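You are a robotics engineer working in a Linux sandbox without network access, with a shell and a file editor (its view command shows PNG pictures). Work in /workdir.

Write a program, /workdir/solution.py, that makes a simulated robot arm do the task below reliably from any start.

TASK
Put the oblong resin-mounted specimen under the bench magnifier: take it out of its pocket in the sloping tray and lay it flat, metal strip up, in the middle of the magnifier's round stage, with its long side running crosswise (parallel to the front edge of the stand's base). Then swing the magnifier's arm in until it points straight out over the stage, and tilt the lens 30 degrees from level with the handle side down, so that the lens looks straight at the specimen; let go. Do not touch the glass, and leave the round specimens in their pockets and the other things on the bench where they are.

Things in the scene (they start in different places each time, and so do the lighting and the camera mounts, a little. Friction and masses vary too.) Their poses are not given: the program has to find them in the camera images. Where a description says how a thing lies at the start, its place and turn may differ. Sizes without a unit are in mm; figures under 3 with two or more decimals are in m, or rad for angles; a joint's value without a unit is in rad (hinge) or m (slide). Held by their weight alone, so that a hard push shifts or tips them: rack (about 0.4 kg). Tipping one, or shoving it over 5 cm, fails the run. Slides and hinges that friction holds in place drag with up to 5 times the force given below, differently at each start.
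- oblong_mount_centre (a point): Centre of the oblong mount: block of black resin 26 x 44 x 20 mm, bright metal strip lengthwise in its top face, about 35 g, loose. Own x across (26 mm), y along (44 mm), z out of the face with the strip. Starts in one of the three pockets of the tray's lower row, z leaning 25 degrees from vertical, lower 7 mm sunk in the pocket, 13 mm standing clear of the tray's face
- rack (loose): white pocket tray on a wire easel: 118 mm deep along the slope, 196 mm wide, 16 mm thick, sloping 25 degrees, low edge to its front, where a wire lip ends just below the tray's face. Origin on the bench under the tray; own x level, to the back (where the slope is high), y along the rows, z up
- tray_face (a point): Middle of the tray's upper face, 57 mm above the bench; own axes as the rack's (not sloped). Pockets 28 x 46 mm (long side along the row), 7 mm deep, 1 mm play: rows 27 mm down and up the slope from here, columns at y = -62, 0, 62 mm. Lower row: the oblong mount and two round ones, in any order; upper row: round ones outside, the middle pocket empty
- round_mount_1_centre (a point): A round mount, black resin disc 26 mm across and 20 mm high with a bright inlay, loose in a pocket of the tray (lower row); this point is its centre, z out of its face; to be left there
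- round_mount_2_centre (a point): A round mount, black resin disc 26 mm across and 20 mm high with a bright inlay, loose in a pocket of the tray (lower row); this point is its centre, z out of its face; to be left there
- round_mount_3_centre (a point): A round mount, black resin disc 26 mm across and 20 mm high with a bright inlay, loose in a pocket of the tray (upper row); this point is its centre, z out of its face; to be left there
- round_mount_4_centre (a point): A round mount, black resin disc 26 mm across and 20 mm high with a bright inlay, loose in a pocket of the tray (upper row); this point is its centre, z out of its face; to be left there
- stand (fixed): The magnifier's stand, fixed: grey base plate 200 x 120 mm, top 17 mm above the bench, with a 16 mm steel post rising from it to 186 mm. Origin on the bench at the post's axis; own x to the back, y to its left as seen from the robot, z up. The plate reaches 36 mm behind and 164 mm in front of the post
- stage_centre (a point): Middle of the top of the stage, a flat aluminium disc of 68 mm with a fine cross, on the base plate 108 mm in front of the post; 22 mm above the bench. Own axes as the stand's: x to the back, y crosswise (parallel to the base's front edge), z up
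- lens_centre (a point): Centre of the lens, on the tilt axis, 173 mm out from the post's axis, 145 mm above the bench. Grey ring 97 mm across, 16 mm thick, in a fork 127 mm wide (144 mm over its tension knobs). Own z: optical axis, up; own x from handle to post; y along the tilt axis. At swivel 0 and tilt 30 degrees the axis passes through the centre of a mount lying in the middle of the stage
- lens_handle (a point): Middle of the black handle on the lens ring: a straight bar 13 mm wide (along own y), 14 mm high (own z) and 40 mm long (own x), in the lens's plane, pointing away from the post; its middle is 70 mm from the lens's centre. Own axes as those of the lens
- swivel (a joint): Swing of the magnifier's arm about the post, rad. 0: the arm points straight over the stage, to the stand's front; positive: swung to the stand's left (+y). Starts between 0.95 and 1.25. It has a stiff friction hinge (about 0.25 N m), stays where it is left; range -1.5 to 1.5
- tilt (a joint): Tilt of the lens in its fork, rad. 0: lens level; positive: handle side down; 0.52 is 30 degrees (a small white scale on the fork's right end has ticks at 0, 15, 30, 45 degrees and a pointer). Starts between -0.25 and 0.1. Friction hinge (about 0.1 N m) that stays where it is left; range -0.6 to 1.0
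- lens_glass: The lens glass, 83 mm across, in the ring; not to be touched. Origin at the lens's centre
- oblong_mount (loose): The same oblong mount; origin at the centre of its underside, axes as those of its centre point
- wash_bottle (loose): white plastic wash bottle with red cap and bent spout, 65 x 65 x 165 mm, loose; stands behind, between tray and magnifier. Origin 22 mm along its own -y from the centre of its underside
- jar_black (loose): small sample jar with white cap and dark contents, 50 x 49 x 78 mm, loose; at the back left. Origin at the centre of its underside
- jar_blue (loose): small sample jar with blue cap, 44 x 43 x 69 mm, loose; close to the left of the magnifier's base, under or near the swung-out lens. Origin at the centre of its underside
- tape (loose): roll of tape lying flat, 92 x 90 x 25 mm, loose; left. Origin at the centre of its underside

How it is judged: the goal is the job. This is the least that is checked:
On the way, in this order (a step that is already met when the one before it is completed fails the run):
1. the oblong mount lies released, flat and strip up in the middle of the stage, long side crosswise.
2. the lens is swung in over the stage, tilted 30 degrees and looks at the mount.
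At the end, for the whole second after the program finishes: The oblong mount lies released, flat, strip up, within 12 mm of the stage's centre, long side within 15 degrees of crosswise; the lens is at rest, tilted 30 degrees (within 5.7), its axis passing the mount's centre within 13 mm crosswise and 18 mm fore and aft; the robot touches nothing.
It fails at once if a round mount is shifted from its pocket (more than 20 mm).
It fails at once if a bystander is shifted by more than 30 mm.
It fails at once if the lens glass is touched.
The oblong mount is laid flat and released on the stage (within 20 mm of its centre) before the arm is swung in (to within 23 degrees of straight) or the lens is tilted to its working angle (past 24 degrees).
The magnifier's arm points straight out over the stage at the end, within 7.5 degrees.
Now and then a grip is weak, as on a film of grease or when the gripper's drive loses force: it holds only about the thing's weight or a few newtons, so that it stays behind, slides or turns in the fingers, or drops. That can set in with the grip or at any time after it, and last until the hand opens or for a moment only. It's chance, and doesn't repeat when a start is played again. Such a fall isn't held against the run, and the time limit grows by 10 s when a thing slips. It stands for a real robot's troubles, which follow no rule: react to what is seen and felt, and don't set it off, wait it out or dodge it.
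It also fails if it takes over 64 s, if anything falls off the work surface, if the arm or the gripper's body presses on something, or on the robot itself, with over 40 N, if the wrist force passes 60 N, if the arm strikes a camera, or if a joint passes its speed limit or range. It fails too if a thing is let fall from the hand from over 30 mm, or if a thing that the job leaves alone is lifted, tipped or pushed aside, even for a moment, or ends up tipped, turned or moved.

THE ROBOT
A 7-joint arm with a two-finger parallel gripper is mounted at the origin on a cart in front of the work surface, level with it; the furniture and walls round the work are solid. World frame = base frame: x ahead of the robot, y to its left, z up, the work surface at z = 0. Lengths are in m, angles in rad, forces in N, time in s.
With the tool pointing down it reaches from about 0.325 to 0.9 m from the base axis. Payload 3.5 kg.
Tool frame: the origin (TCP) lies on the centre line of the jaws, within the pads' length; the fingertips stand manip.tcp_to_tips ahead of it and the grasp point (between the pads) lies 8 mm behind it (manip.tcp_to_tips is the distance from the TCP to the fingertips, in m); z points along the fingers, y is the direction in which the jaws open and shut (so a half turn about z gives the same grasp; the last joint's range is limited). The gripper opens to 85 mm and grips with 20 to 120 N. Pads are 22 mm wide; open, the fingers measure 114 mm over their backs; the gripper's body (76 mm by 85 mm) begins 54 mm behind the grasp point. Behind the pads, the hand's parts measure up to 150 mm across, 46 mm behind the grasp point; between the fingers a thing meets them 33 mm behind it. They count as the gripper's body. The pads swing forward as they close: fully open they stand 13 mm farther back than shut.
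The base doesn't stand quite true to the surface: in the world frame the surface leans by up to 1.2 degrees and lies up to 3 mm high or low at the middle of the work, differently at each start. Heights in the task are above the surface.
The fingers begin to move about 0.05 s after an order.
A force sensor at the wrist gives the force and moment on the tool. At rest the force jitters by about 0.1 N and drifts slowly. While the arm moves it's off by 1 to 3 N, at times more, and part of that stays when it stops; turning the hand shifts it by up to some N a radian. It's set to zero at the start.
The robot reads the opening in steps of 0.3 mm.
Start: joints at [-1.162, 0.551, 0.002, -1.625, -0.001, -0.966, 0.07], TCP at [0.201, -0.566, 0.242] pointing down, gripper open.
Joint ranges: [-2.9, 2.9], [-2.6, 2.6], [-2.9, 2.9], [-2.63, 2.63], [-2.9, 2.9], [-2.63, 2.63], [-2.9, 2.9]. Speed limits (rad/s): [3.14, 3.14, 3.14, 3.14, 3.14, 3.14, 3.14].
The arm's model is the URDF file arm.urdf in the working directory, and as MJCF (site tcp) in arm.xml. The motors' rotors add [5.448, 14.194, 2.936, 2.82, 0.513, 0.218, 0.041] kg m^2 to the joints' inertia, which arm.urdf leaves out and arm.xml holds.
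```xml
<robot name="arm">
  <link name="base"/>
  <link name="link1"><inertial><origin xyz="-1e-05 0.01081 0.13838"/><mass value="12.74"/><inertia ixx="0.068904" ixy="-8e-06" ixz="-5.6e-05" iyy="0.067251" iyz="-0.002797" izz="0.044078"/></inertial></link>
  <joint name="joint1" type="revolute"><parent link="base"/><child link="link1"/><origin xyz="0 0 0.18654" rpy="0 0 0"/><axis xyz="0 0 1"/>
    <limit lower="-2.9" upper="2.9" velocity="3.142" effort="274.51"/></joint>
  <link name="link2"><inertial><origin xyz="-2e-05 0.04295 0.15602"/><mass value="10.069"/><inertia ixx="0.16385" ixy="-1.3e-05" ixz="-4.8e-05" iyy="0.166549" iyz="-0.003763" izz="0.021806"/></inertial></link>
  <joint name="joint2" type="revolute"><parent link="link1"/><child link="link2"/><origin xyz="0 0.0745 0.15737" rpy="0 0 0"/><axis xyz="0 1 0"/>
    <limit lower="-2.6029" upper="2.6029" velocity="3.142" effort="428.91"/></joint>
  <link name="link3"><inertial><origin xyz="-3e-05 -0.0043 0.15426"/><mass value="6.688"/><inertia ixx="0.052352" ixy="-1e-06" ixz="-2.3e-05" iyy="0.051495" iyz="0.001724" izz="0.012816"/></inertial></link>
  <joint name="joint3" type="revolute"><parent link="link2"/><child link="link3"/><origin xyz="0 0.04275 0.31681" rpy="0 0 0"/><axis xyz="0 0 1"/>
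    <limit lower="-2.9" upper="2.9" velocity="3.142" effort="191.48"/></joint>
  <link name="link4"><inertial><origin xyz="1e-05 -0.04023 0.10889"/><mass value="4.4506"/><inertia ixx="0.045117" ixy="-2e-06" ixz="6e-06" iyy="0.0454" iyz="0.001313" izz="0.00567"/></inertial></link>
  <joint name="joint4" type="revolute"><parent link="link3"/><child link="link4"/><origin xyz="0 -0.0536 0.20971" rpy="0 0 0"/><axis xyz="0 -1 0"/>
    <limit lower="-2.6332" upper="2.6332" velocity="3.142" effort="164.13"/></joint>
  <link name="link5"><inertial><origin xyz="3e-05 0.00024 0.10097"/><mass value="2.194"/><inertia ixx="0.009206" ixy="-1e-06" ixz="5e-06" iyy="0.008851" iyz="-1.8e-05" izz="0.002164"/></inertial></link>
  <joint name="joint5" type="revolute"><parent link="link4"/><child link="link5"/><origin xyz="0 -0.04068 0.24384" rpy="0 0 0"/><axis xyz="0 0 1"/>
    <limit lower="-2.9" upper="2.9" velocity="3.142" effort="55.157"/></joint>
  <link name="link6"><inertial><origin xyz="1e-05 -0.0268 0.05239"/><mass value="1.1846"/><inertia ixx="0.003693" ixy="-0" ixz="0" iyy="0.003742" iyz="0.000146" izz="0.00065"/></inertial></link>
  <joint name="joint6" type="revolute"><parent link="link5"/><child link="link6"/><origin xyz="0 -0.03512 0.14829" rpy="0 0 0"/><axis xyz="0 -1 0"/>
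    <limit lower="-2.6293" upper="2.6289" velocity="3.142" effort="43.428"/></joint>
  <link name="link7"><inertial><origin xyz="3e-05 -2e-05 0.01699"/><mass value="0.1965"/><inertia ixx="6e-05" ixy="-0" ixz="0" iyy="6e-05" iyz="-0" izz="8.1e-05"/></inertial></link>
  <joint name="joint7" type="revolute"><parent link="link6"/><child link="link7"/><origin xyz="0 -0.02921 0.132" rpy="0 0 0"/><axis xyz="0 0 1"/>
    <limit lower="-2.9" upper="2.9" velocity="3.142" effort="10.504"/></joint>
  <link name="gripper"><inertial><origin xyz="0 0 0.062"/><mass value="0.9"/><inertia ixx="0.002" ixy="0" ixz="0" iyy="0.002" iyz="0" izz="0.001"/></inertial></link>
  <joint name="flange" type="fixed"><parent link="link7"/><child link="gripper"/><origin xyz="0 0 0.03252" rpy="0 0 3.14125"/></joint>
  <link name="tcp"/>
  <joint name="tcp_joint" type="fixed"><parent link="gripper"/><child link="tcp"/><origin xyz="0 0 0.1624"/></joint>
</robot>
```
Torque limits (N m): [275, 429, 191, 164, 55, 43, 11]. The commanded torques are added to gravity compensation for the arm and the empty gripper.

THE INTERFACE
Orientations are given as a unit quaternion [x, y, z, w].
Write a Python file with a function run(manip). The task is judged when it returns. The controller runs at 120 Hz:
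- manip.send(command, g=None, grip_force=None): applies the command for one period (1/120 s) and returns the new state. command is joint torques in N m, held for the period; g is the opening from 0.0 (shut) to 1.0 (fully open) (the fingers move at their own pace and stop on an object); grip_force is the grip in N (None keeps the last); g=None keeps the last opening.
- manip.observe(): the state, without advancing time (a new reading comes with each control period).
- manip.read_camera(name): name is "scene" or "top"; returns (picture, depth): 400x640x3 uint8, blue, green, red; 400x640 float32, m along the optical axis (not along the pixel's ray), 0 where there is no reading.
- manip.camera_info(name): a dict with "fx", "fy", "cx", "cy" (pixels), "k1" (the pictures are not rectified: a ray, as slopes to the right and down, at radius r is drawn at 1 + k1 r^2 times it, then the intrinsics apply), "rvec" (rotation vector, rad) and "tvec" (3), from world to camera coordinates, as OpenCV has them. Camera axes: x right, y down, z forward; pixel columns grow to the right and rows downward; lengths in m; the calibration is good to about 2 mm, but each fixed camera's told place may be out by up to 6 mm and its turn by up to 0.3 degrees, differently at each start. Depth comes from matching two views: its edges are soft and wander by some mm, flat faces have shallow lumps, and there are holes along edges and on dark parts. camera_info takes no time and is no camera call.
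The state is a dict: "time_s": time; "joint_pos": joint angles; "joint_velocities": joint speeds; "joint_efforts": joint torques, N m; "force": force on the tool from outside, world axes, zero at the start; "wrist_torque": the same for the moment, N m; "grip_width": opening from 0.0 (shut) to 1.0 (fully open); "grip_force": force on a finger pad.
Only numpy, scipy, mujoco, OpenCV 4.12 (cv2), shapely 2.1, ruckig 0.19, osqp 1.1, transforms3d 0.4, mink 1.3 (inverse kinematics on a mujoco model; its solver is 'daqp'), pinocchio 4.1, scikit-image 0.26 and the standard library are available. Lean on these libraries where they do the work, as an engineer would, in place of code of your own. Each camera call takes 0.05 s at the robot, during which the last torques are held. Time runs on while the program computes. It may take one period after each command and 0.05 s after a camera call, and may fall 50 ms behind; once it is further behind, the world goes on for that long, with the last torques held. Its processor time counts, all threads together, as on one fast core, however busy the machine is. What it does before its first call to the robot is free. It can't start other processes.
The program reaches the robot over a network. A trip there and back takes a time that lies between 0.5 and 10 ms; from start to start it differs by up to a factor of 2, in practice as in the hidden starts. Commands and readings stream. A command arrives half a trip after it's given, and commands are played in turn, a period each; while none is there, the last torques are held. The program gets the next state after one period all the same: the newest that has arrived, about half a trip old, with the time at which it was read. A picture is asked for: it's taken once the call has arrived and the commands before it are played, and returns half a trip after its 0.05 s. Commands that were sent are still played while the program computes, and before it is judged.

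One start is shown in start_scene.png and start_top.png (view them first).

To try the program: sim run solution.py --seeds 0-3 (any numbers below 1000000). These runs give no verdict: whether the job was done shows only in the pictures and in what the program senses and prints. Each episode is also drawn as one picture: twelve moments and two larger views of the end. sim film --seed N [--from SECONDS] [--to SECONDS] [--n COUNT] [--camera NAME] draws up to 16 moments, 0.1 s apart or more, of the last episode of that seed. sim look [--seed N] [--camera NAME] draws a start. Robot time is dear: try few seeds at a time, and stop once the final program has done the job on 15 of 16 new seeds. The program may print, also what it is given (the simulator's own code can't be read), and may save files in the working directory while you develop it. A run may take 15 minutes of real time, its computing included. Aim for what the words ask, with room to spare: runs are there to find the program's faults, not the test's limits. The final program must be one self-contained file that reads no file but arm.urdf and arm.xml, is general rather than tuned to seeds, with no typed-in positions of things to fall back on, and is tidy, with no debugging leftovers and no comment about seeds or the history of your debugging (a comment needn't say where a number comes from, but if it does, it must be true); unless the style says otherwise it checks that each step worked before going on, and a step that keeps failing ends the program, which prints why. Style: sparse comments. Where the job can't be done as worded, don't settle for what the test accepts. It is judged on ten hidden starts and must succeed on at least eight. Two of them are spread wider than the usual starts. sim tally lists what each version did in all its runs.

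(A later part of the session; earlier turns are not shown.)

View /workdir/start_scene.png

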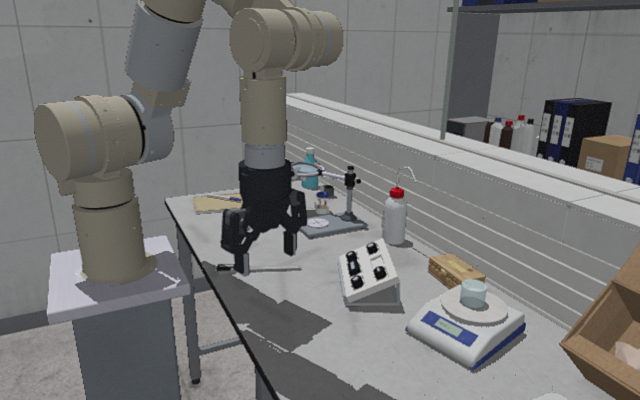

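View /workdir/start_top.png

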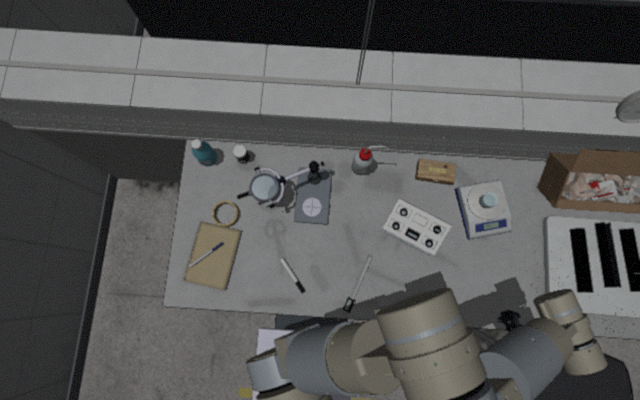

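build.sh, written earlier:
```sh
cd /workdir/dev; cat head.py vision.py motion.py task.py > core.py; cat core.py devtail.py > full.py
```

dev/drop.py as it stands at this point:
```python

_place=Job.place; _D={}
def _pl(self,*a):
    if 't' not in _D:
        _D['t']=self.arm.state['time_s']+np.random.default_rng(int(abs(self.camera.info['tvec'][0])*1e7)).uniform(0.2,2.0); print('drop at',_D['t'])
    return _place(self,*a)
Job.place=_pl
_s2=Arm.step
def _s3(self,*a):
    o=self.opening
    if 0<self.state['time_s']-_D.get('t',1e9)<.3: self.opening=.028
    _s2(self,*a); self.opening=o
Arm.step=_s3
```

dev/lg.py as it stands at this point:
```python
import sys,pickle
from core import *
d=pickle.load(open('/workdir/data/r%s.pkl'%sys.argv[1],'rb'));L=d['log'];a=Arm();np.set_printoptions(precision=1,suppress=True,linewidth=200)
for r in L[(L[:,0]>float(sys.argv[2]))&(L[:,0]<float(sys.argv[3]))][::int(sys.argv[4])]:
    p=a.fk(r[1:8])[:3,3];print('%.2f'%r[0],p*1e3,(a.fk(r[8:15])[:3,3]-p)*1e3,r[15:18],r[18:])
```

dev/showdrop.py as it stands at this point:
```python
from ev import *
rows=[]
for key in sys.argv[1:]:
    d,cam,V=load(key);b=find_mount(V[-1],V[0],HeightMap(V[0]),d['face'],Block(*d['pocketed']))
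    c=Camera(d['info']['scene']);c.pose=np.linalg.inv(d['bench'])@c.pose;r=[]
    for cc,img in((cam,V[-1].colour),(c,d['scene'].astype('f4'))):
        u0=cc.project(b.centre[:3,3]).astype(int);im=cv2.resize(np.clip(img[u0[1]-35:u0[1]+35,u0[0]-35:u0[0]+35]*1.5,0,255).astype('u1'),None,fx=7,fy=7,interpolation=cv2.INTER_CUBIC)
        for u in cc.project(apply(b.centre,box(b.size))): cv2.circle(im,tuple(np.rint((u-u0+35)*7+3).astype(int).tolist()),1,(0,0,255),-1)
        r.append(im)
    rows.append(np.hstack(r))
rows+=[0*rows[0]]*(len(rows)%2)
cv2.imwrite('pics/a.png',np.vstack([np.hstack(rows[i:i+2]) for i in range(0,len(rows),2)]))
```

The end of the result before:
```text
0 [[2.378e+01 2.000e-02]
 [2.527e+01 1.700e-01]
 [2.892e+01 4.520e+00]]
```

```bash
cd /workdir; sim run solution.py --seeds 104-109 | grep -v -E "drawn|printed:"
```

```bash
cd /workdir; sim run solution.py --seeds 110-115 | grep -v -E "drawn|printed:"; ls pics | grep -E "_1[01][0-9].png"
```

```text
seed 104: ran (35.66 s, 0.38 s of it while the program computed)
  peaks (forces smoothed over 0.04 s; joint_speed as a share of its limit): {'wrist_N': 9.84, 'joint_speed': 0.47}
    Mount laid 1.2 mm off centre and 0 degrees off crosswise.
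    Lens at swivel 0.2 and tilt 27.5 degrees.
seed 105: ran (35.29 s, 0.42 s of it while the program computed)
  peaks (forces smoothed over 0.04 s; joint_speed as a share of its limit): {'wrist_N': 9.62, 'joint_speed': 0.47}
    Mount laid 2.4 mm off centre and 0 degrees off crosswise.
    Lens at swivel -0.3 and tilt 30.1 degrees.
seed 106: ran (35.88 s, 0.41 s of it while the program computed)
  peaks (forces smoothed over 0.04 s; joint_speed as a share of its limit): {'wrist_N': 18.45, 'joint_speed': 0.46}
    Mount laid 1.5 mm off centre and 1 degrees off crosswise.
    Lens at swivel 0.8 and tilt 30.3 degrees.
seed 107: ran (36.13 s, 0.44 s of it while the program computed)
  peaks (forces smoothed over 0.04 s; joint_speed as a share of its limit): {'wrist_N': 7.64, 'joint_speed': 0.46}
    Mount laid 1.1 mm off centre and 1 degrees off crosswise.
    Lens at swivel -0.2 and tilt 30.1 degrees.
seed 108: ran (34.83 s, 0.51 s of it while the program computed)
  peaks (forces smoothed over 0.04 s; joint_speed as a share of its limit): {'wrist_N': 8.87, 'joint_speed': 0.48}
    Mount laid 0.8 mm off centre and 0 degrees off crosswise.
    Lens at swivel -0.3 and tilt 30.4 degrees.
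seed 109: ran (34.97 s, 0.53 s of it while the program computed)
  peaks (forces smoothed over 0.04 s; joint_speed as a share of its limit): {'wrist_N': 12.05, 'joint_speed': 0.47}
    Mount laid 0.8 mm off centre and 0 degrees off crosswise.
    Lens at swivel -0.0 and tilt 26.9 degrees.
6 run
```

```text
seed 110: ran (35.61 s, 0.46 s of it while the program computed)
  peaks (forces smoothed over 0.04 s; joint_speed as a share of its limit): {'wrist_N': 10.32, 'joint_speed': 0.47}
    Mount laid 0.7 mm off centre and 3 degrees off crosswise.
    Lens at swivel -0.2 and tilt 31.9 degrees.
seed 111: ran (35.48 s, 0.5 s of it while the program computed)
  peaks (forces smoothed over 0.04 s; joint_speed as a share of its limit): {'wrist_N': 10.17, 'joint_speed': 0.47}
    Mount laid 0.6 mm off centre and 0 degrees off crosswise.
    Lens at swivel 0.1 and tilt 31.6 degrees.
seed 112: ran (36.41 s, 0.58 s of it while the program computed)
  peaks (forces smoothed over 0.04 s; joint_speed as a share of its limit): {'wrist_N': 15.3, 'joint_speed': 0.47}
    Mount laid 1.0 mm off centre and 2 degrees off crosswise.
    Lens at swivel -0.1 and tilt 27.6 degrees.
seed 113: ran (36.09 s, 0.51 s of it while the program computed)
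  peaks (forces smoothed over 0.04 s; joint_speed as a share of its limit): {'wrist_N': 9.69, 'joint_speed': 0.48}
    Mount laid 0.9 mm off centre and 2 degrees off crosswise.
    Lens at swivel 0.0 and tilt 31.8 degrees.
seed 114: ran (35.69 s, 0.42 s of it while the program computed)
  peaks (forces smoothed over 0.04 s; joint_speed as a share of its limit): {'wrist_N': 11.95, 'joint_speed': 0.47}
    Mount laid 0.9 mm off centre and 0 degrees off crosswise.
    Lens at swivel -0.1 and tilt 29.7 degrees.
seed 115: ran (35.58 s, 0.51 s of it while the program computed)
  peaks (forces smoothed over 0.04 s; joint_speed as a share of its limit): {'wrist_N': 11.67, 'joint_speed': 0.48}
    Mount laid 1.4 mm off centre and 1 degrees off crosswise.
    Lens at swivel -0.1 and tilt 29.8 degrees.
6 run
film_45_100.png
film_45_101.png
film_45_102.png
film_45_103.png
film_51_104.png
film_51_105.png
film_51_106.png
film_51_107.png
film_51_108.png
film_51_109.png
film_57_110.png
film_57_111.png
film_57_112.png
film_57_113.png
film_57_114.png
film_57_115.png
```

```bash
cd /workdir; python - <<'E'
import cv2,glob,numpy as np
fs=sorted(glob.glob('pics/film_*_1[01][0-9].png'),key=lambda f:f[-7:]);t=[]
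for f in fs:
    im=cv2.imread(f);c=cv2.resize(im[825:1015,140:470],None,fx=1.5,fy=1.5,interpolation=cv2.INTER_CUBIC);s=cv2.resize(im[820:1010,790:1040],None,fx=1.5,fy=1.5,interpolation=cv2.INTER_CUBIC)
    x=np.clip(np.hstack([c,s])*1.3,0,255).astype('u1');cv2.putText(x,f[-7:-4],(5,20),0,.7,(0,255,255),2);t.append(x)
for n,k in(('a',0),('b',8)): cv2.imwrite('pics/%s.png'%n,np.vstack([np.hstack(t[i:i+2]) for i in range(k,k+8,2)]))
E
cat solution.py dev/drop.py | sed 's/uniform(0.2,2.0)/uniform(0.0,1.3)/' > dev/finaldrop.py; sim run dev/finaldrop.py --seeds 20-23 | grep -v -E "drawn|printed:"
```

View /workdir/pics/a.png

View /workdir/pics/b.png

```text
seed 20: ran (46.65 s, 0.55 s of it while the program computed)
  peaks (forces smoothed over 0.04 s; joint_speed as a share of its limit): {'wrist_N': 53.55, 'joint_speed': 0.47}
    drop at 12.60634564423611
    The mount is not in place; fetching it.
    Mount laid 1.7 mm off centre and 1 degrees off crosswise.
    Lens at swivel 0.3 and tilt 31.9 degrees.
seed 21: stopped at 64.00 s: out of time (64.0 s, 0.56 s of it while the program computed)
  peaks (forces smoothed over 0.04 s; joint_speed as a share of its limit): {'wrist_N': 9.49, 'joint_speed': 0.48}
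    drop at 11.721179532152163
    The mount is not in place; fetching it.
    Mount laid 3.3 mm off centre and 1 degrees off crosswise.
    Lens at swivel 0.3 and tilt 30.9 degrees.
seed 22: ran (64.88 s, 0.55 s of it while the program computed)
  peaks (forces smoothed over 0.04 s; joint_speed as a share of its limit): {'wrist_N': 7.46, 'joint_speed': 0.48}
    drop at 12.195906449941896
    The mount is not in place; fetching it.
    Mount laid 2.7 mm off centre and 1 degrees off crosswise.
    Lens at swivel 0.2 and tilt 32.2 degrees.
seed 23: ran (49.32 s, 0.53 s of it while the program computed)
  peaks (forces smoothed over 0.04 s; joint_speed as a share of its limit): {'wrist_N': 13.59, 'joint_speed': 0.47}
    drop at 11.700662676930017
    The mount is not in place; fetching it.
    The grip is weak; taking hold again.
    Mount laid 1.7 mm off centre and 1 degrees off crosswise.
    Lens at swivel 0.0 and tilt 27.5 degrees.
4 run
```

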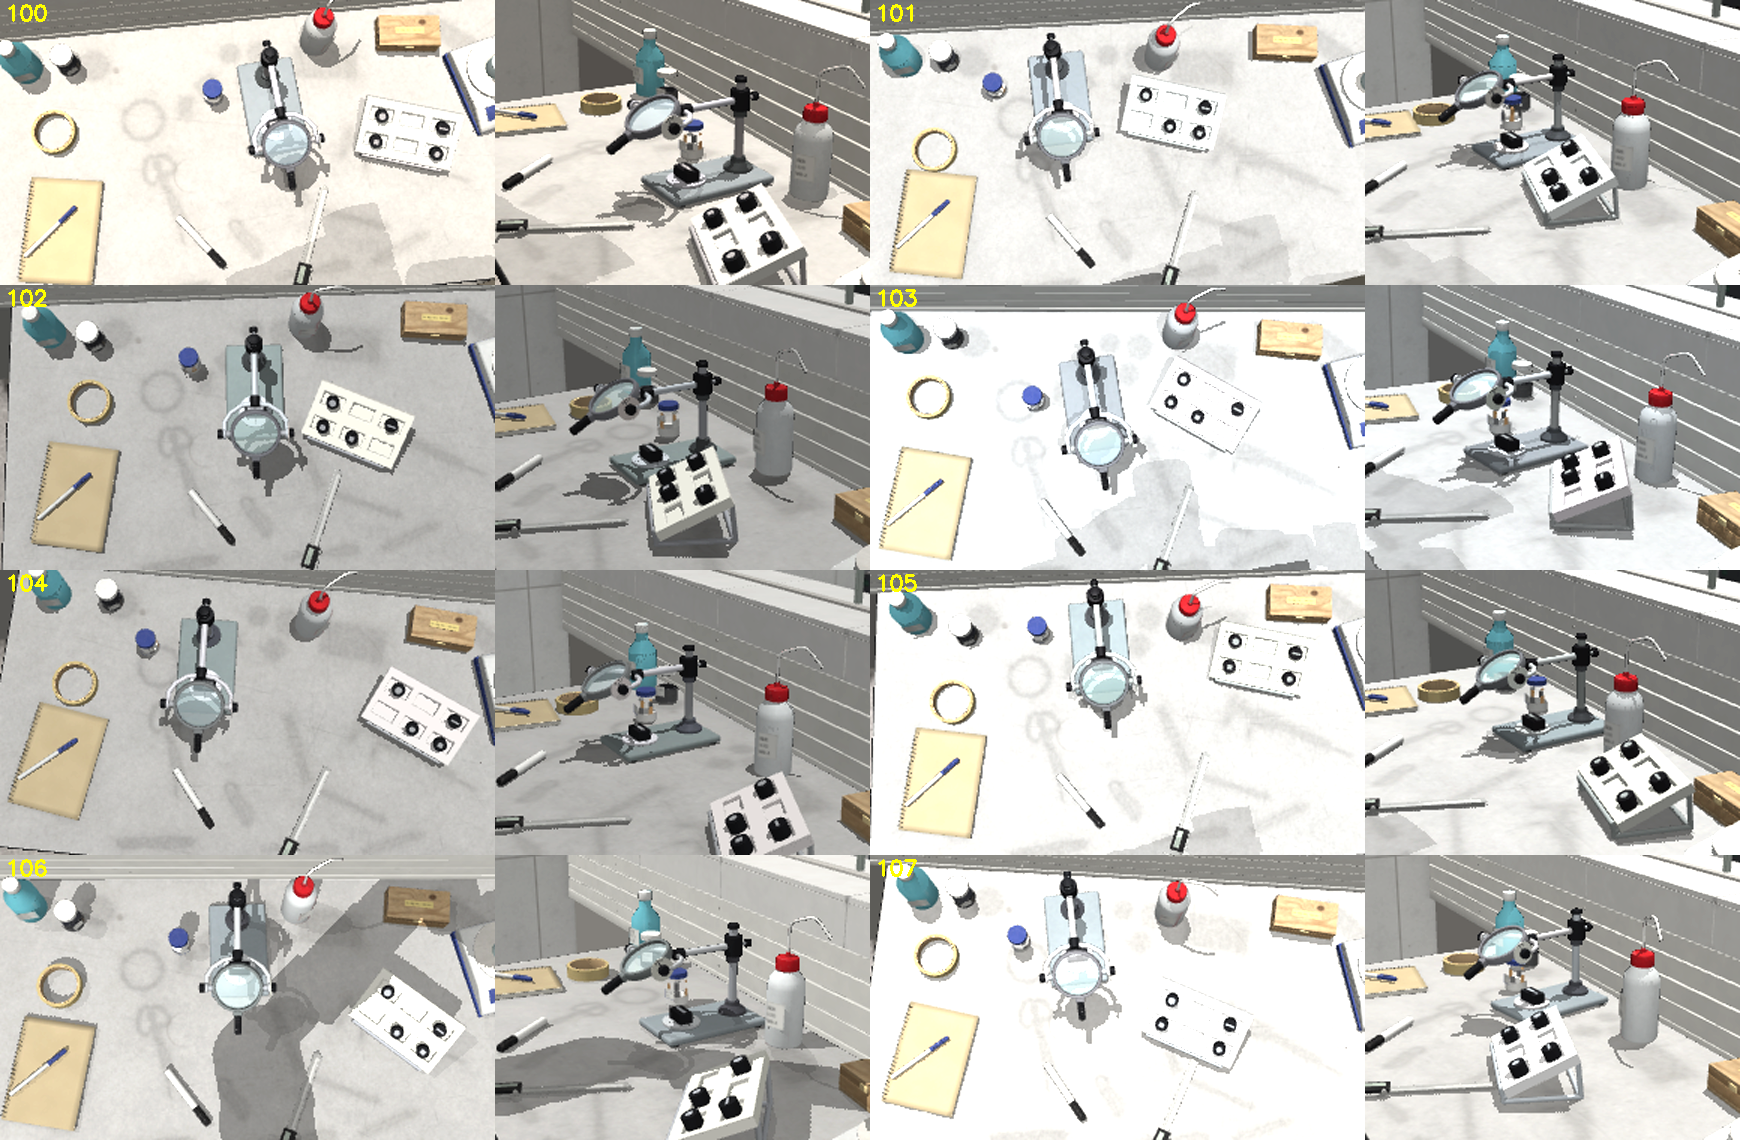

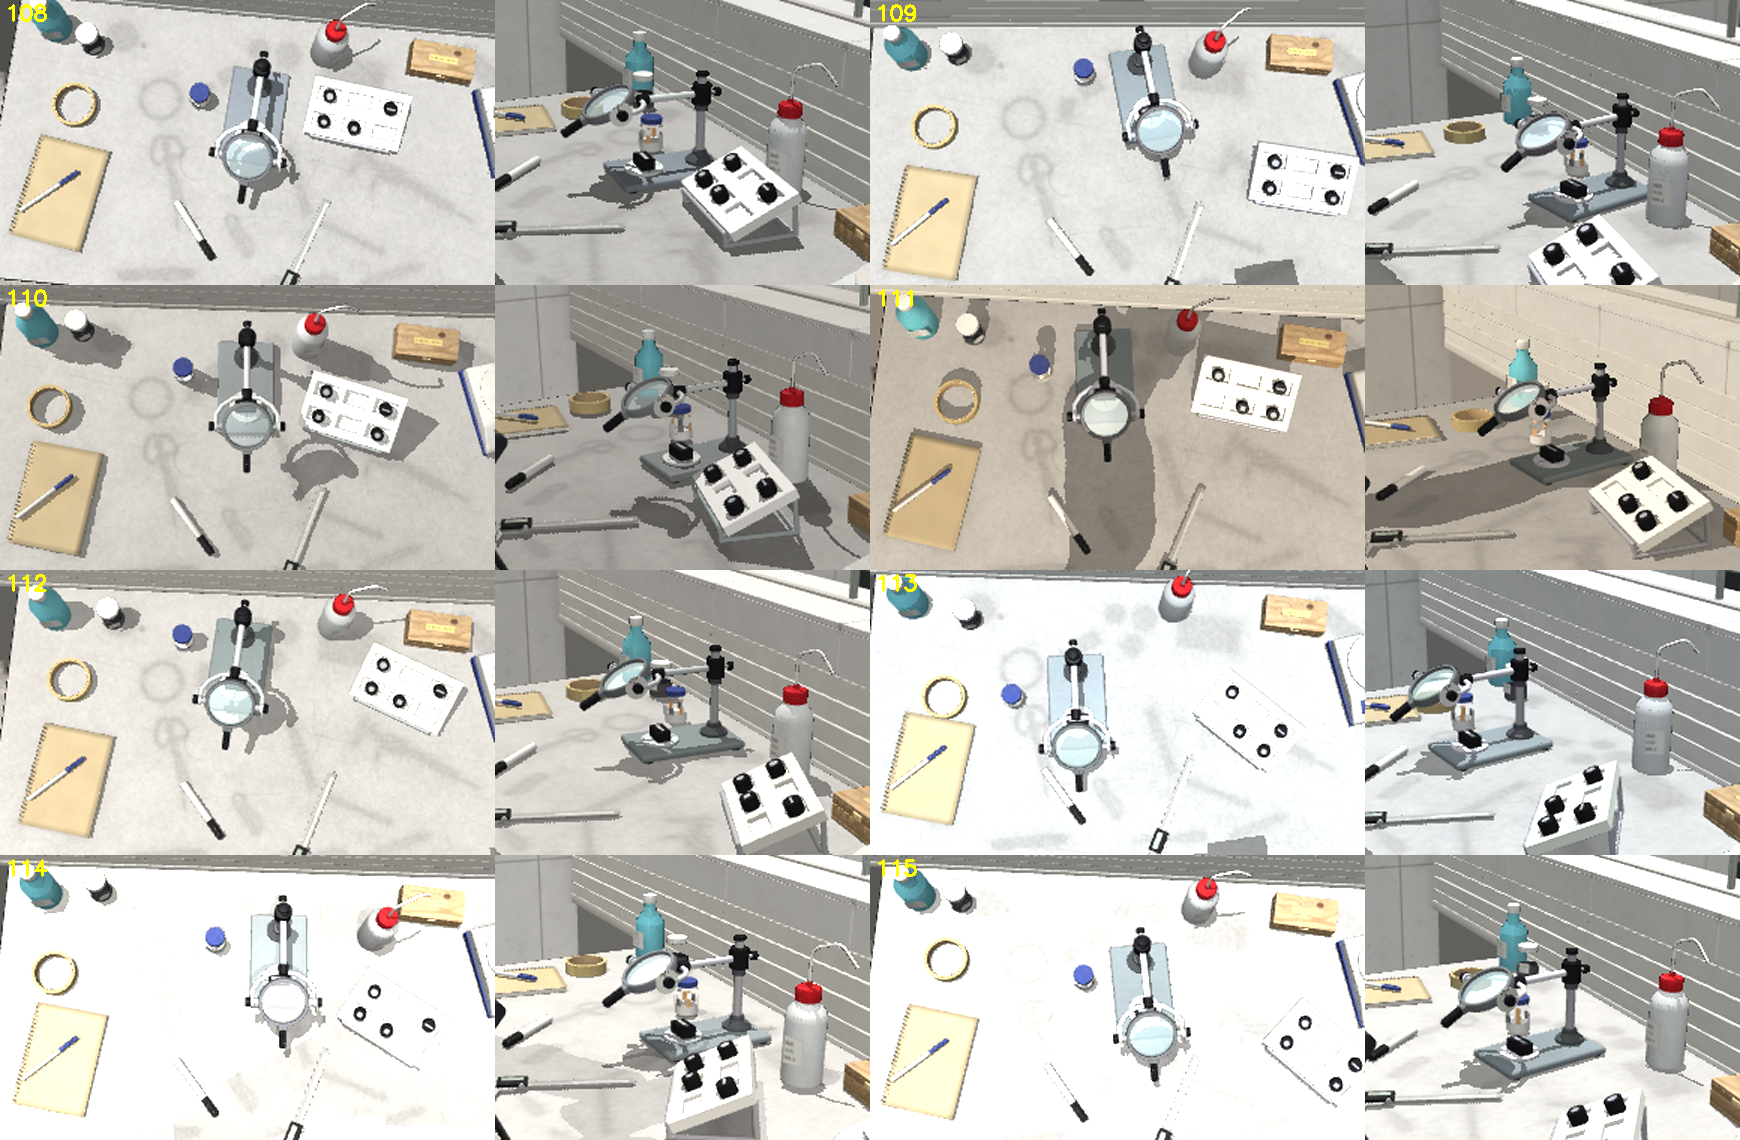

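```bash
cd /workdir; sed -i 's/uniform(0.2,2.0)/uniform(0.0,1.3)/' dev/drop.py; sh dev/build.sh; cat dev/fulldrop.py > dev/fd2.py; echo "Job.aim_lens=lambda s:None" >> dev/fd2.py; sim run dev/fd2.py --seeds 20 | tee log1.txt; K=$(grep key log1.txt | awk '{print $2}'); python - $K <<'E'
import pickle,sys,numpy as np,os
L=pickle.load(open('data/r%s.pkl'%sys.argv[1],'rb'))['log'];f=np.linalg.norm(L[:,15:18],axis=1);t=L[f.argmax(),0];print(t,f.max())
os.system('python dev/lg.py %s %f %f 4'%(sys.argv[1],t-.9,t+.7))
E
sed -i "s/b=find_mount(V\[-1\],V\[0\],HeightMap(V\[0\]),d\['face'\],Block(\*d\['pocketed'\]))/V=V[:3];b=find_mount(V[-1],V[0],HeightMap(V[0]),d['face'],Block(*d['pocketed']),d['stand']@shift(-.108,0,.022))/" dev/showdrop.py; python dev/showdrop.py $K
```

View /workdir/pics/a.png

```text
seed 20: ran (31.33 s, 0.62 s of it while the program computed)
  peaks (forces smoothed over 0.04 s; joint_speed as a share of its limit): {'wrist_N': 8.05, 'joint_speed': 0.47}
  printed:
    1.5 tray 9.859999656677246 [0.51, 0.34, 0.37] [0.5, 0.53, 0.61, 0.46, 0.57] [0.0, -0.0, -0.0, -0.0, 0.0]
    1.5 stand 0.34 [0.09, -0.29] [1.09, -1.44]
    1.5 lens 1.0 [-7.19, -1.45] 1.0
    4.0 hand [-1.57, -6.07, -0.29] 0.45
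    4.0 grasp [44.0, 26.0, 20.0] [0.0, 0.0, 1.0] 0.0 [-0.97, 0.41, 0.38, -2.2, 0.26, -0.15, 0.84]
    8.9 tray touch 0.72
    10.2 grip 24.52 46.33 [-0.14, 0.06, -0.8]
    11.6 to True [558.3, 69.01, 32.0] 93.55 [0.2, 0.63, 0.02, -1.83, -0.05, -0.67, 1.76]
    drop at 12.656345644236112
    13.1 release 12.42 [559.58, 75.07, 135.19]
    16.3 ridge 1.0
    16.3 cands [0.79, 20.0, 0.0, 1.0] [0.4, 26.0, 0.0, 0.0] [0.33, 44.0, 0.0, 0.0]
    16.3 mount [548.05, 50.06, 32.0] 5.0
    16.3 laid [-11.4, -18.28, 10.0] 1.45
    The mount is not in place; fetching it.
    16.3 grasp [26.0, 44.0, 20.0] [0.0, 0.0, 1.0] 0.0 [0.17, 0.57, 0.02, -1.84, -0.04, -0.73, 0.13]
    21.3 grip 42.68 45.73 [0.01, -0.03, -1.16]
    22.7 to True [558.3, 69.01, 32.0] 3.55 [0.2, 0.63, 0.02, -1.83, -0.05, -0.67, 0.19]
    26.2 place touch -0.8 42.68 46.73
    26.2 release 42.68 [559.61, 75.58, 34.73]
    29.5 ridge 0.9800000190734863
    29.5 cands [0.81, 20.0, 0.0, 1.0] [0.5, 26.0, 0.0, 0.0] [0.45, 44.0, 0.0, 0.0]
    29.5 mount [558.01, 69.55, 32.0] 5.0
    29.5 laid [-0.25, 0.56, 10.0] 1.45
    Mount laid 0.6 mm off centre and 1 degrees off crosswise.
    key -0.03437
seed 20 drawn, picture: /workdir/pics/film_62_20.png
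1 run
20.85 23.475990238142494
Traceback (most recent call last):
  File "/workdir/dev/lg.py", line 3, in <module>
    d=pickle.load(open('/workdir/data/r%s.pkl'%sys.argv[1],'rb'));L=d['log'];a=Arm();np.set_printoptions(precision=1,suppress=True,linewidth=200)
                                                                               ~~~^^
TypeError: Arm.__init__() missing 1 required positional argument: 'manip'
```

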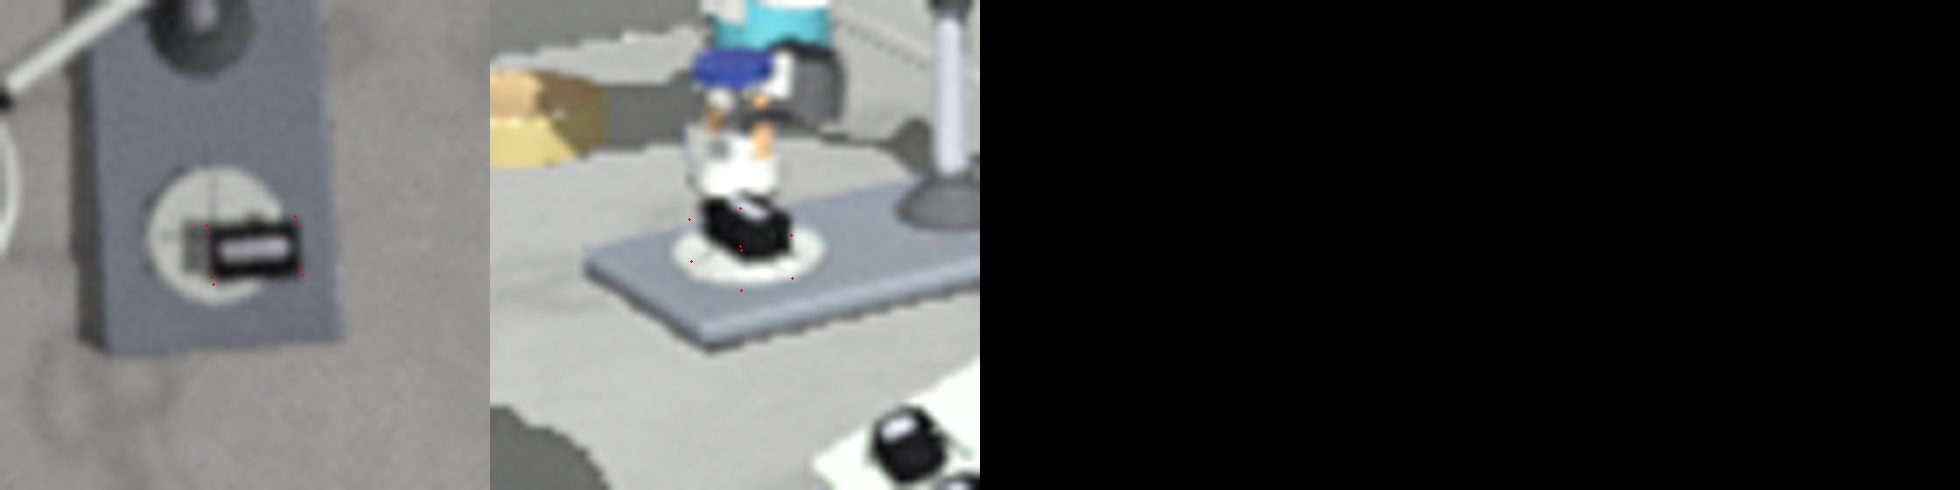

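```bash
cd /workdir; sed -i 's/a=Arm();/a=Arm(type("M",(),{"observe":lambda s:{"joint_pos":np.zeros(7)}})());/' dev/lg.py; python dev/lg.py -0.03437 20.3 21.4 3; ls pics | grep _20.png
```

```text
20.31 [549.3  56.6  35.8] [ 0.  -0.   0.3] [-0.7 -0.3  0.1] [57.  0. 57.]
20.33 [549.3  56.6  35.1] [0.1 0.  0.3] [-0.5 -0.5  0.1] [57.  0. 57.]
20.36 [549.2  56.6  34.6] [0.2 0.  0.3] [-0.4 -1.  -0.3] [57.  0. 57.]
20.38 [549.2  56.6  34.4] [0.2 0.  0.2] [-0.9 -0.9 -0.7] [57.  0. 57.]
20.41 [549.3  56.6  34.5] [0.1 0.1 0.1] [-1.1 -0.9 -0.4] [57.  0. 57.]
20.43 [549.5  56.6  34.7] [-0.1  0.  -0.1] [-0.9 -0.8  0. ] [57.  0. 57.]
20.46 [549.6  56.6  34.8] [-0.2  0.  -0.3] [-0.6 -0.5  0.3] [57.  0. 57.]
20.48 [549.7  56.7  34.8] [-0.3 -0.  -0.2] [-0.4 -0.7  0.1] [57.  0. 57.]
20.51 [549.6  56.7  34.7] [-0.2 -0.  -0.1] [-0.4 -0.8  0. ] [57.  0. 57.]
20.53 [549.4  56.7  34.5] [-0. -0.  0.] [-0.5 -0.9 -0.2] [57.  0. 57.]
20.56 [549.4  56.6  34.5] [0.  0.  0.1] [-0.8 -0.9 -0.3] [57.  0. 57.]
20.58 [549.4  56.6  34.5] [0.  0.  0.1] [-0.8 -0.8 -0.2] [57.  0.  0.]
20.61 [549.4  56.6  34.5] [-0.   0.   0.1] [-0.6 -1.  -0.1] [57.  0.  0.]
20.63 [549.5  56.6  34.6] [-0.1  0.  -0. ] [-0.4 -1.  -0.2] [54.5  0.   0. ]
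20.66 [549.5  56.7  34.6] [-0.1 -0.  -0. ] [-0.4 -0.9 -0.1] [51.3  0.   0. ]
20.68 [549.5  56.7  34.6] [-0.1 -0.   0. ] [-0.6 -1.  -0.4] [47.5  0.   0. ]
20.71 [549.4  56.6  34.5] [-0. -0.  0.] [-0.9 -0.1  2.5] [44.   2.5  0. ]
20.73 [549.7  56.6  34.8] [-0.4 -0.  -0.2] [ 0.3 -0.9  0.1] [43.3 20.9  0. ]
20.76 [549.8  56.7  34.8] [-0.4 -0.  -0.3] [-0.1 -1.  -0.1] [43.3 20.9  0. ]
20.78 [549.6  56.7  34.7] [-0.2 -0.  -0.1] [-0.6  0.2 10.9] [43.3 22.2  0. ]
20.81 [549.7  56.7  34.7] [-0.3 -0.  -0.1] [-0.7 -0.8  1.8] [43.3 21.1  0. ]
20.83 [549.7  56.7  34.7] [-0.3 -0.  -0.1] [-0.4 -0.3  4.4] [43.3 21.4  0. ]
20.86 [549.8  56.7  34.9] [-0.4 -0.  -0.3] [-2.6 -1.   2.1] [42.7 45.8  0. ]
20.88 [549.9  56.7  34.9] [-0.5 -0.1 -0.2] [-0.3 -0.9  0.7] [42.7 45.8  0. ]
20.91 [549.9  56.7  34.9] [-0.5 -0.1  0. ] [-1.4 -0.4  6.6] [42.7 46.6  0. ]
20.93 [549.9  56.7  34.8] [-0.5  0.   0.4] [-0.6  0.2  7.9] [42.7 46.6  0. ]
20.96 [549.9  56.7  34.9] [-0.5  0.   0.6] [-0.2 -0.5  4.2] [42.7 46.3  0. ]
20.98 [549.8  56.7  34.9] [-0.5  0.   0.9] [ 0.  -0.9  1.2] [42.7 45.9  0. ]
21.01 [549.6  56.7  34.9] [-0.2  0.1  0.8] [-0.5 -0.9 -0.6] [42.7 45.7  0. ]
21.03 [549.5  56.6  35. ] [-0.1  0.1  0.7] [-1.  -1.  -0.8] [42.7 45.7  0. ]
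21.06 [549.6  56.6  35.3] [-0.2  0.1  0.4] [-0.9 -1.1 -0.4] [42.7 45.7  0. ]
21.08 [549.8  56.7  35.6] [-0.4  0.1  0.2] [-0.5 -0.9 -0.3] [42.7 45.7  0. ]
21.11 [550.1  56.7  35.8] [-0.7 -0.  -0.1] [-0.1 -0.8 -0.1] [42.7 45.7  0. ]
21.13 [550.1  56.8  35.8] [-0.7 -0.1 -0.1] [-0.1 -0.9 -0.2] [42.7 45.7  0. ]
21.16 [550.   56.8  35.8] [-0.6 -0.  -0.1] [-0.5 -0.7 -0.3] [42.7 45.7  0. ]
21.18 [549.9  56.8  35.7] [-0.5 -0.   0. ] [-0.5 -0.7 -0.5] [42.7 45.7  0. ]
21.21 [549.8  56.7  35.7] [-0.4  0.   0.1] [-0.7 -0.8 -0.6] [42.7 45.7  0. ]
21.23 [549.7  56.7  35.7] [-0.3  0.1  0.1] [-0.6 -1.  -0.8] [42.7 45.7  0. ]
21.26 [549.7  56.6  35.7] [-0.3  0.1  0. ] [-0.4 -0.8 -0.6] [42.7 45.7  0. ]
21.28 [549.6  56.6  35.8] [-0.2  0.1 -0. ] [-0.5 -0.8 -0.5] [42.7 45.7  0. ]
21.31 [549.5  56.7  35.8] [-0.2  0.1 -0. ] [-0.6 -0.8 -0.2] [42.7 45.7  0. ]
21.33 [549.5  56.7  35.7] [-0.1  0.1 -0. ] [-0.6 -0.7 -0.3] [42.7 45.7  0. ]
21.36 [549.4  56.7  35.7] [0. 0. 0.] [-0.8 -0.8 -0.4] [42.7 45.7  0. ]
21.38 [549.3  56.7  35.7] [0.1 0.1 0. ] [-0.6 -0.8 -0.6] [42.7 45.7  0. ]
film_61_20.png
film_62_20.png
```

View /workdir/pics/film_61_20.png

```bash
cd /workdir; cat dev/full.py > dev/fd3.py; sed "s/_D\['t'\]=self.arm.state\['time_s'\]+/_D['t']=-0.05+self.arm.state['time_s']+/" dev/drop.py >> dev/fd3.py;  echo "Job.aim_lens=lambda s:None" >> dev/fd3.py; sim run dev/fd3.py --seeds 20 | tee log1.txt | grep -vE "tray|stand|ridge"; K=$(grep key log1.txt | awk '{print $2}'); python - $K <<'E'
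import pickle,sys,numpy as np,os
L=pickle.load(open('data/r%s.pkl'%sys.argv[1],'rb'))['log'];f=np.linalg.norm(L[:,15:18],axis=1);t=L[f.argmax(),0];print(t,f.max(),flush=True)
os.system('python dev/lg.py %s %f %f 3'%(sys.argv[1],t-.6,t+.4))
E
```

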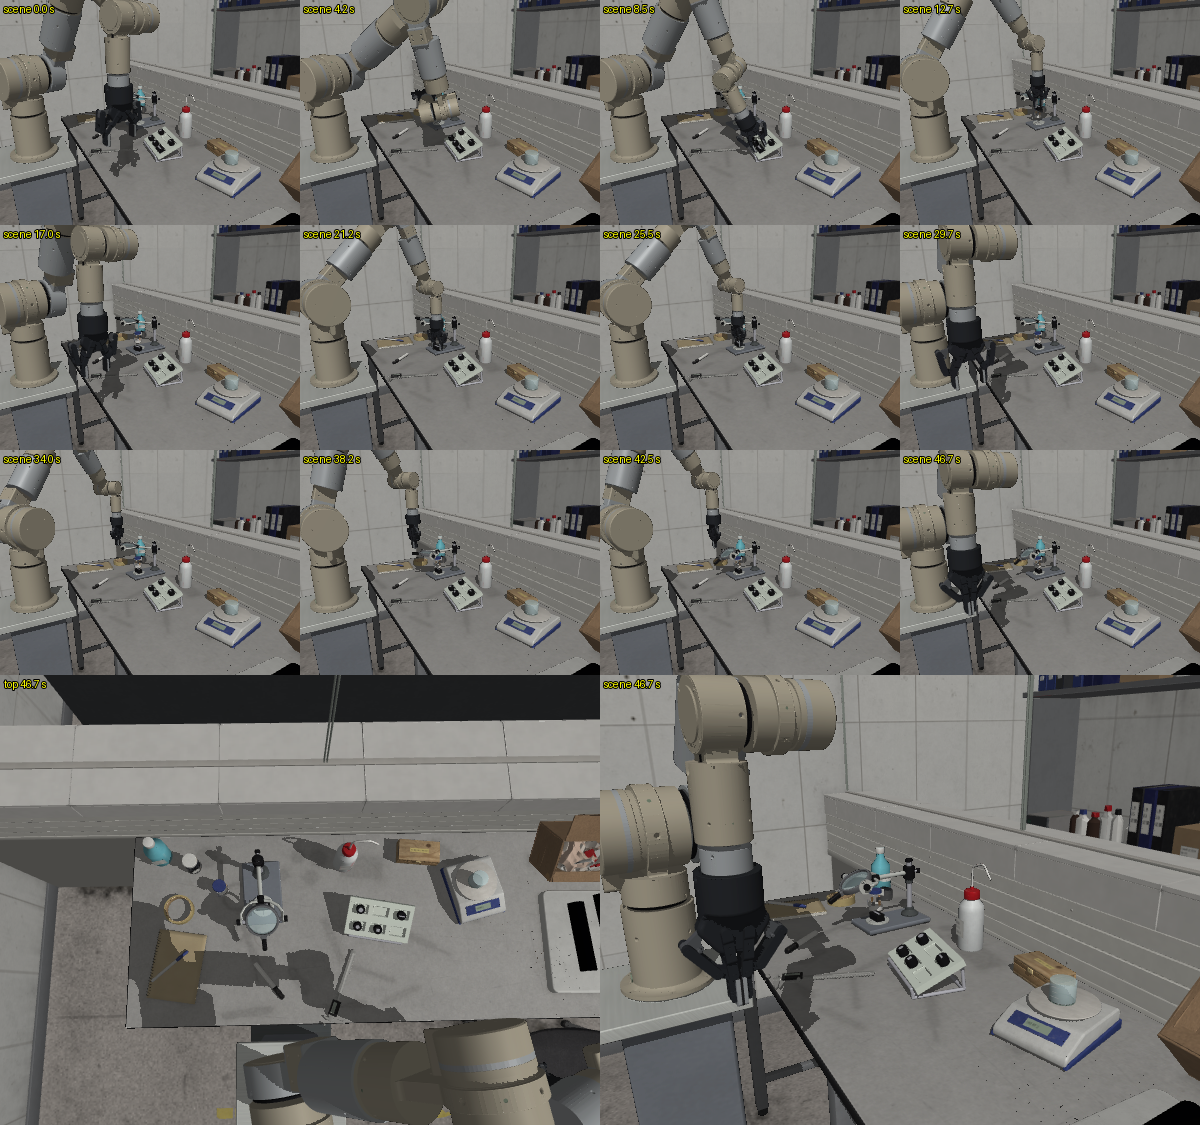

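```text
seed 20: ran (44.46 s, 0.71 s of it while the program computed)
  peaks (forces smoothed over 0.04 s; joint_speed as a share of its limit): {'wrist_N': 5.35, 'joint_speed': 0.47}
  printed:
    1.5 lens 1.0 [-7.19, -1.45] 1.0
    4.0 hand [-1.29, -6.42, -0.25] 0.45
    4.0 grasp [44.0, 26.0, 20.0] [0.0, 0.0, 1.0] 0.0 [-0.97, 0.41, 0.38, -2.21, 0.26, -0.15, 0.84]
    10.2 grip 24.52 46.46 [-0.14, 0.03, -0.69]
    11.6 to True [558.3, 69.01, 32.0] 93.55 [0.2, 0.63, 0.02, -1.83, -0.05, -0.67, 1.76]
    drop at 12.597945644236109
    13.1 release 4.78 [559.36, 75.32, 135.2]
    16.3 cands [0.58, 20.0, 0.0, -1.0] [0.48, 26.0, 0.0, 0.0] [0.35, 44.0, 0.0, 0.0]
    16.3 mount [520.87, 123.43, 27.0] 26.0
    16.3 laid [-33.99, 56.64, 5.0] 22.45
    The mount is not in place; fetching it.
    16.3 grasp [26.0, 44.0, 20.0] [0.0, 0.0, -1.0] 25.0 [0.2, 0.38, 0.11, -2.23, 0.13, -0.1, -0.29]
    21.5 grip 42.68 45.63 [0.33, 0.15, -0.68]
    23.2 to False [472.0, -32.0, 13.0] -75.0 [1.01, 1.0, -0.77, -2.05, -0.34, -0.47, -1.04]
    27.4 place touch -0.5 42.68 45.84
    27.4 release 42.68 [473.46, -26.69, 18.6]
    28.8 grasp [20.0, 44.0, 26.0] [1.0, 0.0, 0.0] 55.0 [-0.77, 0.75, 0.51, -1.76, 0.45, -1.29, 0.77]
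    33.9 grip 42.36 50.13 [0.15, -0.13, -0.44]
    35.5 to True [558.3, 69.01, 32.0] 3.55 [0.31, 0.49, -0.09, -2.0, -0.05, -0.39, 0.22]
    39.2 place touch 3.9 42.36 50.6
    39.2 release 42.36 [562.18, 76.17, 43.76]
    42.6 cands [0.84, 20.0, 0.0, 1.0] [0.47, 26.0, 0.0, 0.0] [0.48, 44.0, 0.0, 0.0]
    42.6 mount [559.72, 71.02, 32.0] 0.0
    42.6 laid [1.54, 1.92, 10.0] -3.55
    Mount laid 2.5 mm off centre and 4 degrees off crosswise.
    key -0.03437
seed 20 drawn, picture: /workdir/pics/film_63_20.png
1 run
9.7083 15.161800647935259
9.12 [ 462.5 -333.4   59.1] [-0.8  0.7 -0.1] [ 0.7 -0.3 -0.3] [38.9  0.  39. ]
9.14 [ 462.6 -333.6   59.9] [-1.1  1.  -0.4] [ 0.6 -0.2 -0.1] [38.9  0.  39. ]
9.17 [ 462.6 -333.8   60.6] [-1.2  1.2 -0.7] [ 0.5 -0.   0. ] [38.9  0.  39. ]
9.19 [ 462.3 -333.9   61.1] [-1.1  1.3 -0.7] [0.6 0.4 0.3] [38.9  0.  39. ]
9.22 [ 461.9 -334.    61.3] [-0.9  1.4 -0.6] [0.4 0.4 0.4] [38.9  0.  39. ]
9.24 [ 461.6 -334.    61.3] [-0.6  1.4 -0.5] [0.4 0.  0. ] [38.9  0.  39. ]
9.27 [ 461.3 -333.8   61.1] [-0.3  1.2 -0.2] [0.3 0.3 0.1] [38.9  0.  39. ]
9.29 [ 461.1 -333.6   60.9] [-0.1  1.  -0. ] [ 0.4  0.4 -0.2] [38.9  0.  39. ]
9.32 [ 461.  -333.4   60.8] [0.1 0.8 0.1] [ 0.3  0.3 -0.3] [38.9  0.  39. ]
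9.34 [ 460.8 -333.2   60.8] [0.2 0.7 0.1] [ 0.3  0.3 -0.1] [38.9  0.  39. ]
9.37 [ 460.8 -333.2   60.9] [ 0.2  0.7 -0. ] [0.4 0.1 0.3] [38.9  0.  39. ]
9.39 [ 460.8 -333.3   61. ] [ 0.2  0.7 -0.1] [0.5 0.2 0.3] [38.9  0.  39. ]
9.42 [ 460.8 -333.2   61. ] [ 0.2  0.6 -0.1] [ 0.5 -0.   0.3] [38.9  0.  39. ]
9.44 [ 460.7 -333.1   61. ] [ 0.3  0.6 -0.1] [0.5 0.1 0.1] [38.9  0.   0. ]
9.47 [ 460.7 -333.    60.9] [0.3 0.5 0. ] [ 0.4 -0.   0.2] [38.9  0.   0. ]
9.49 [ 460.6 -332.9   60.8] [0.4 0.4 0.1] [ 0.5  0.1 -0.1] [36.6  0.   0. ]
9.52 [ 460.7 -332.8   60.8] [0.3 0.3 0. ] [ 0.3  0.2 -0.1] [33.1  0.   0. ]
9.54 [ 460.7 -332.7   60.8] [0.3 0.2 0. ] [ 0.6 -0.2  0. ] [29.6  0.   0. ]
9.57 [ 460.8 -332.7   60.9] [0.2 0.1 0. ] [0.1 0.7 1.3] [25.8  1.4  0. ]
9.59 [ 460.8 -332.7   61. ] [ 0.2  0.2 -0.1] [0.3 0.1 0.2] [25.2 23.   0. ]
9.62 [ 460.9 -332.7   61. ] [ 0.1  0.2 -0.1] [ 0.4 -0.1  0.1] [25.2 23.   0. ]
9.64 [ 460.9 -332.7   61. ] [ 0.1  0.1 -0.1] [-1.2  0.7  5. ] [25.2 23.6  0. ]
9.67 [ 460.9 -332.7   61. ] [ 0.1  0.1 -0.1] [-0.5  0.3  2.2] [25.2 23.3  0. ]
9.69 [ 460.9 -332.7   61. ] [ 0.1  0.1 -0.1] [-0.6  0.1  2.6] [25.2 23.3  0. ]
9.72 [ 460.9 -332.7   61.1] [ 0.1  0.2 -0.2] [-0.9  0.8  5.7] [24.5 47.1  0. ]
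9.74 [ 460.9 -332.7   61.1] [ 0.   0.2 -0. ] [-0.4 -0.1  1.6] [24.5 46.6  0. ]
9.77 [ 460.9 -332.7   61.1] [-0.   0.2  0.1] [-1.2  0.1  4.8] [24.5 47.   0. ]
9.79 [ 460.9 -332.7   61.1] [-0.1  0.2  0.4] [ 0.1 -0.4  0.6] [24.5 46.5  0. ]
9.82 [ 460.9 -332.5   61.1] [-0.1 -0.   0.3] [ 0.4  0.1 -0.2] [24.5 46.5  0. ]
9.84 [ 460.8 -332.3   61.2] [-0.  -0.2  0.3] [ 0.2  0.3 -0.3] [24.5 46.5  0. ]
9.87 [ 460.8 -332.2   61.3] [ 0.  -0.3  0.1] [ 0.4  0.1 -0.5] [24.5 46.5  0. ]
9.89 [ 460.8 -332.2   61.5] [ 0.  -0.3 -0. ] [ 0.5  0.1 -0.3] [24.5 46.5  0. ]
9.92 [ 460.8 -332.3   61.6] [-0.  -0.2 -0.1] [ 0.6  0.  -0.1] [24.5 46.5  0. ]
9.94 [ 460.8 -332.4   61.6] [ 0.  -0.1 -0.1] [ 0.5  0.  -0.2] [24.5 46.5  0. ]
9.97 [ 460.7 -332.4   61.5] [ 0.1 -0.1 -0.1] [ 0.4  0.1 -0.3] [24.5 46.5  0. ]
9.99 [ 460.7 -332.4   61.5] [ 0.1 -0.2 -0. ] [ 0.4  0.1 -0.4] [24.5 46.5  0. ]
10.02 [ 460.7 -332.3   61.4] [ 0.1 -0.2  0. ] [ 0.4  0.1 -0.5] [24.5 46.5  0. ]
10.04 [ 460.7 -332.3   61.5] [ 0.1 -0.2 -0. ] [ 0.5  0.1 -0.4] [24.5 46.5  0. ]
10.07 [ 460.7 -332.3   61.5] [ 0.1 -0.2 -0.1] [ 0.3 -0.1 -0.4] [24.5 46.5  0. ]
10.09 [ 460.7 -332.4   61.5] [ 0.1 -0.2 -0.1] [ 0.5  0.  -0.4] [24.5 46.5  0. ]
```

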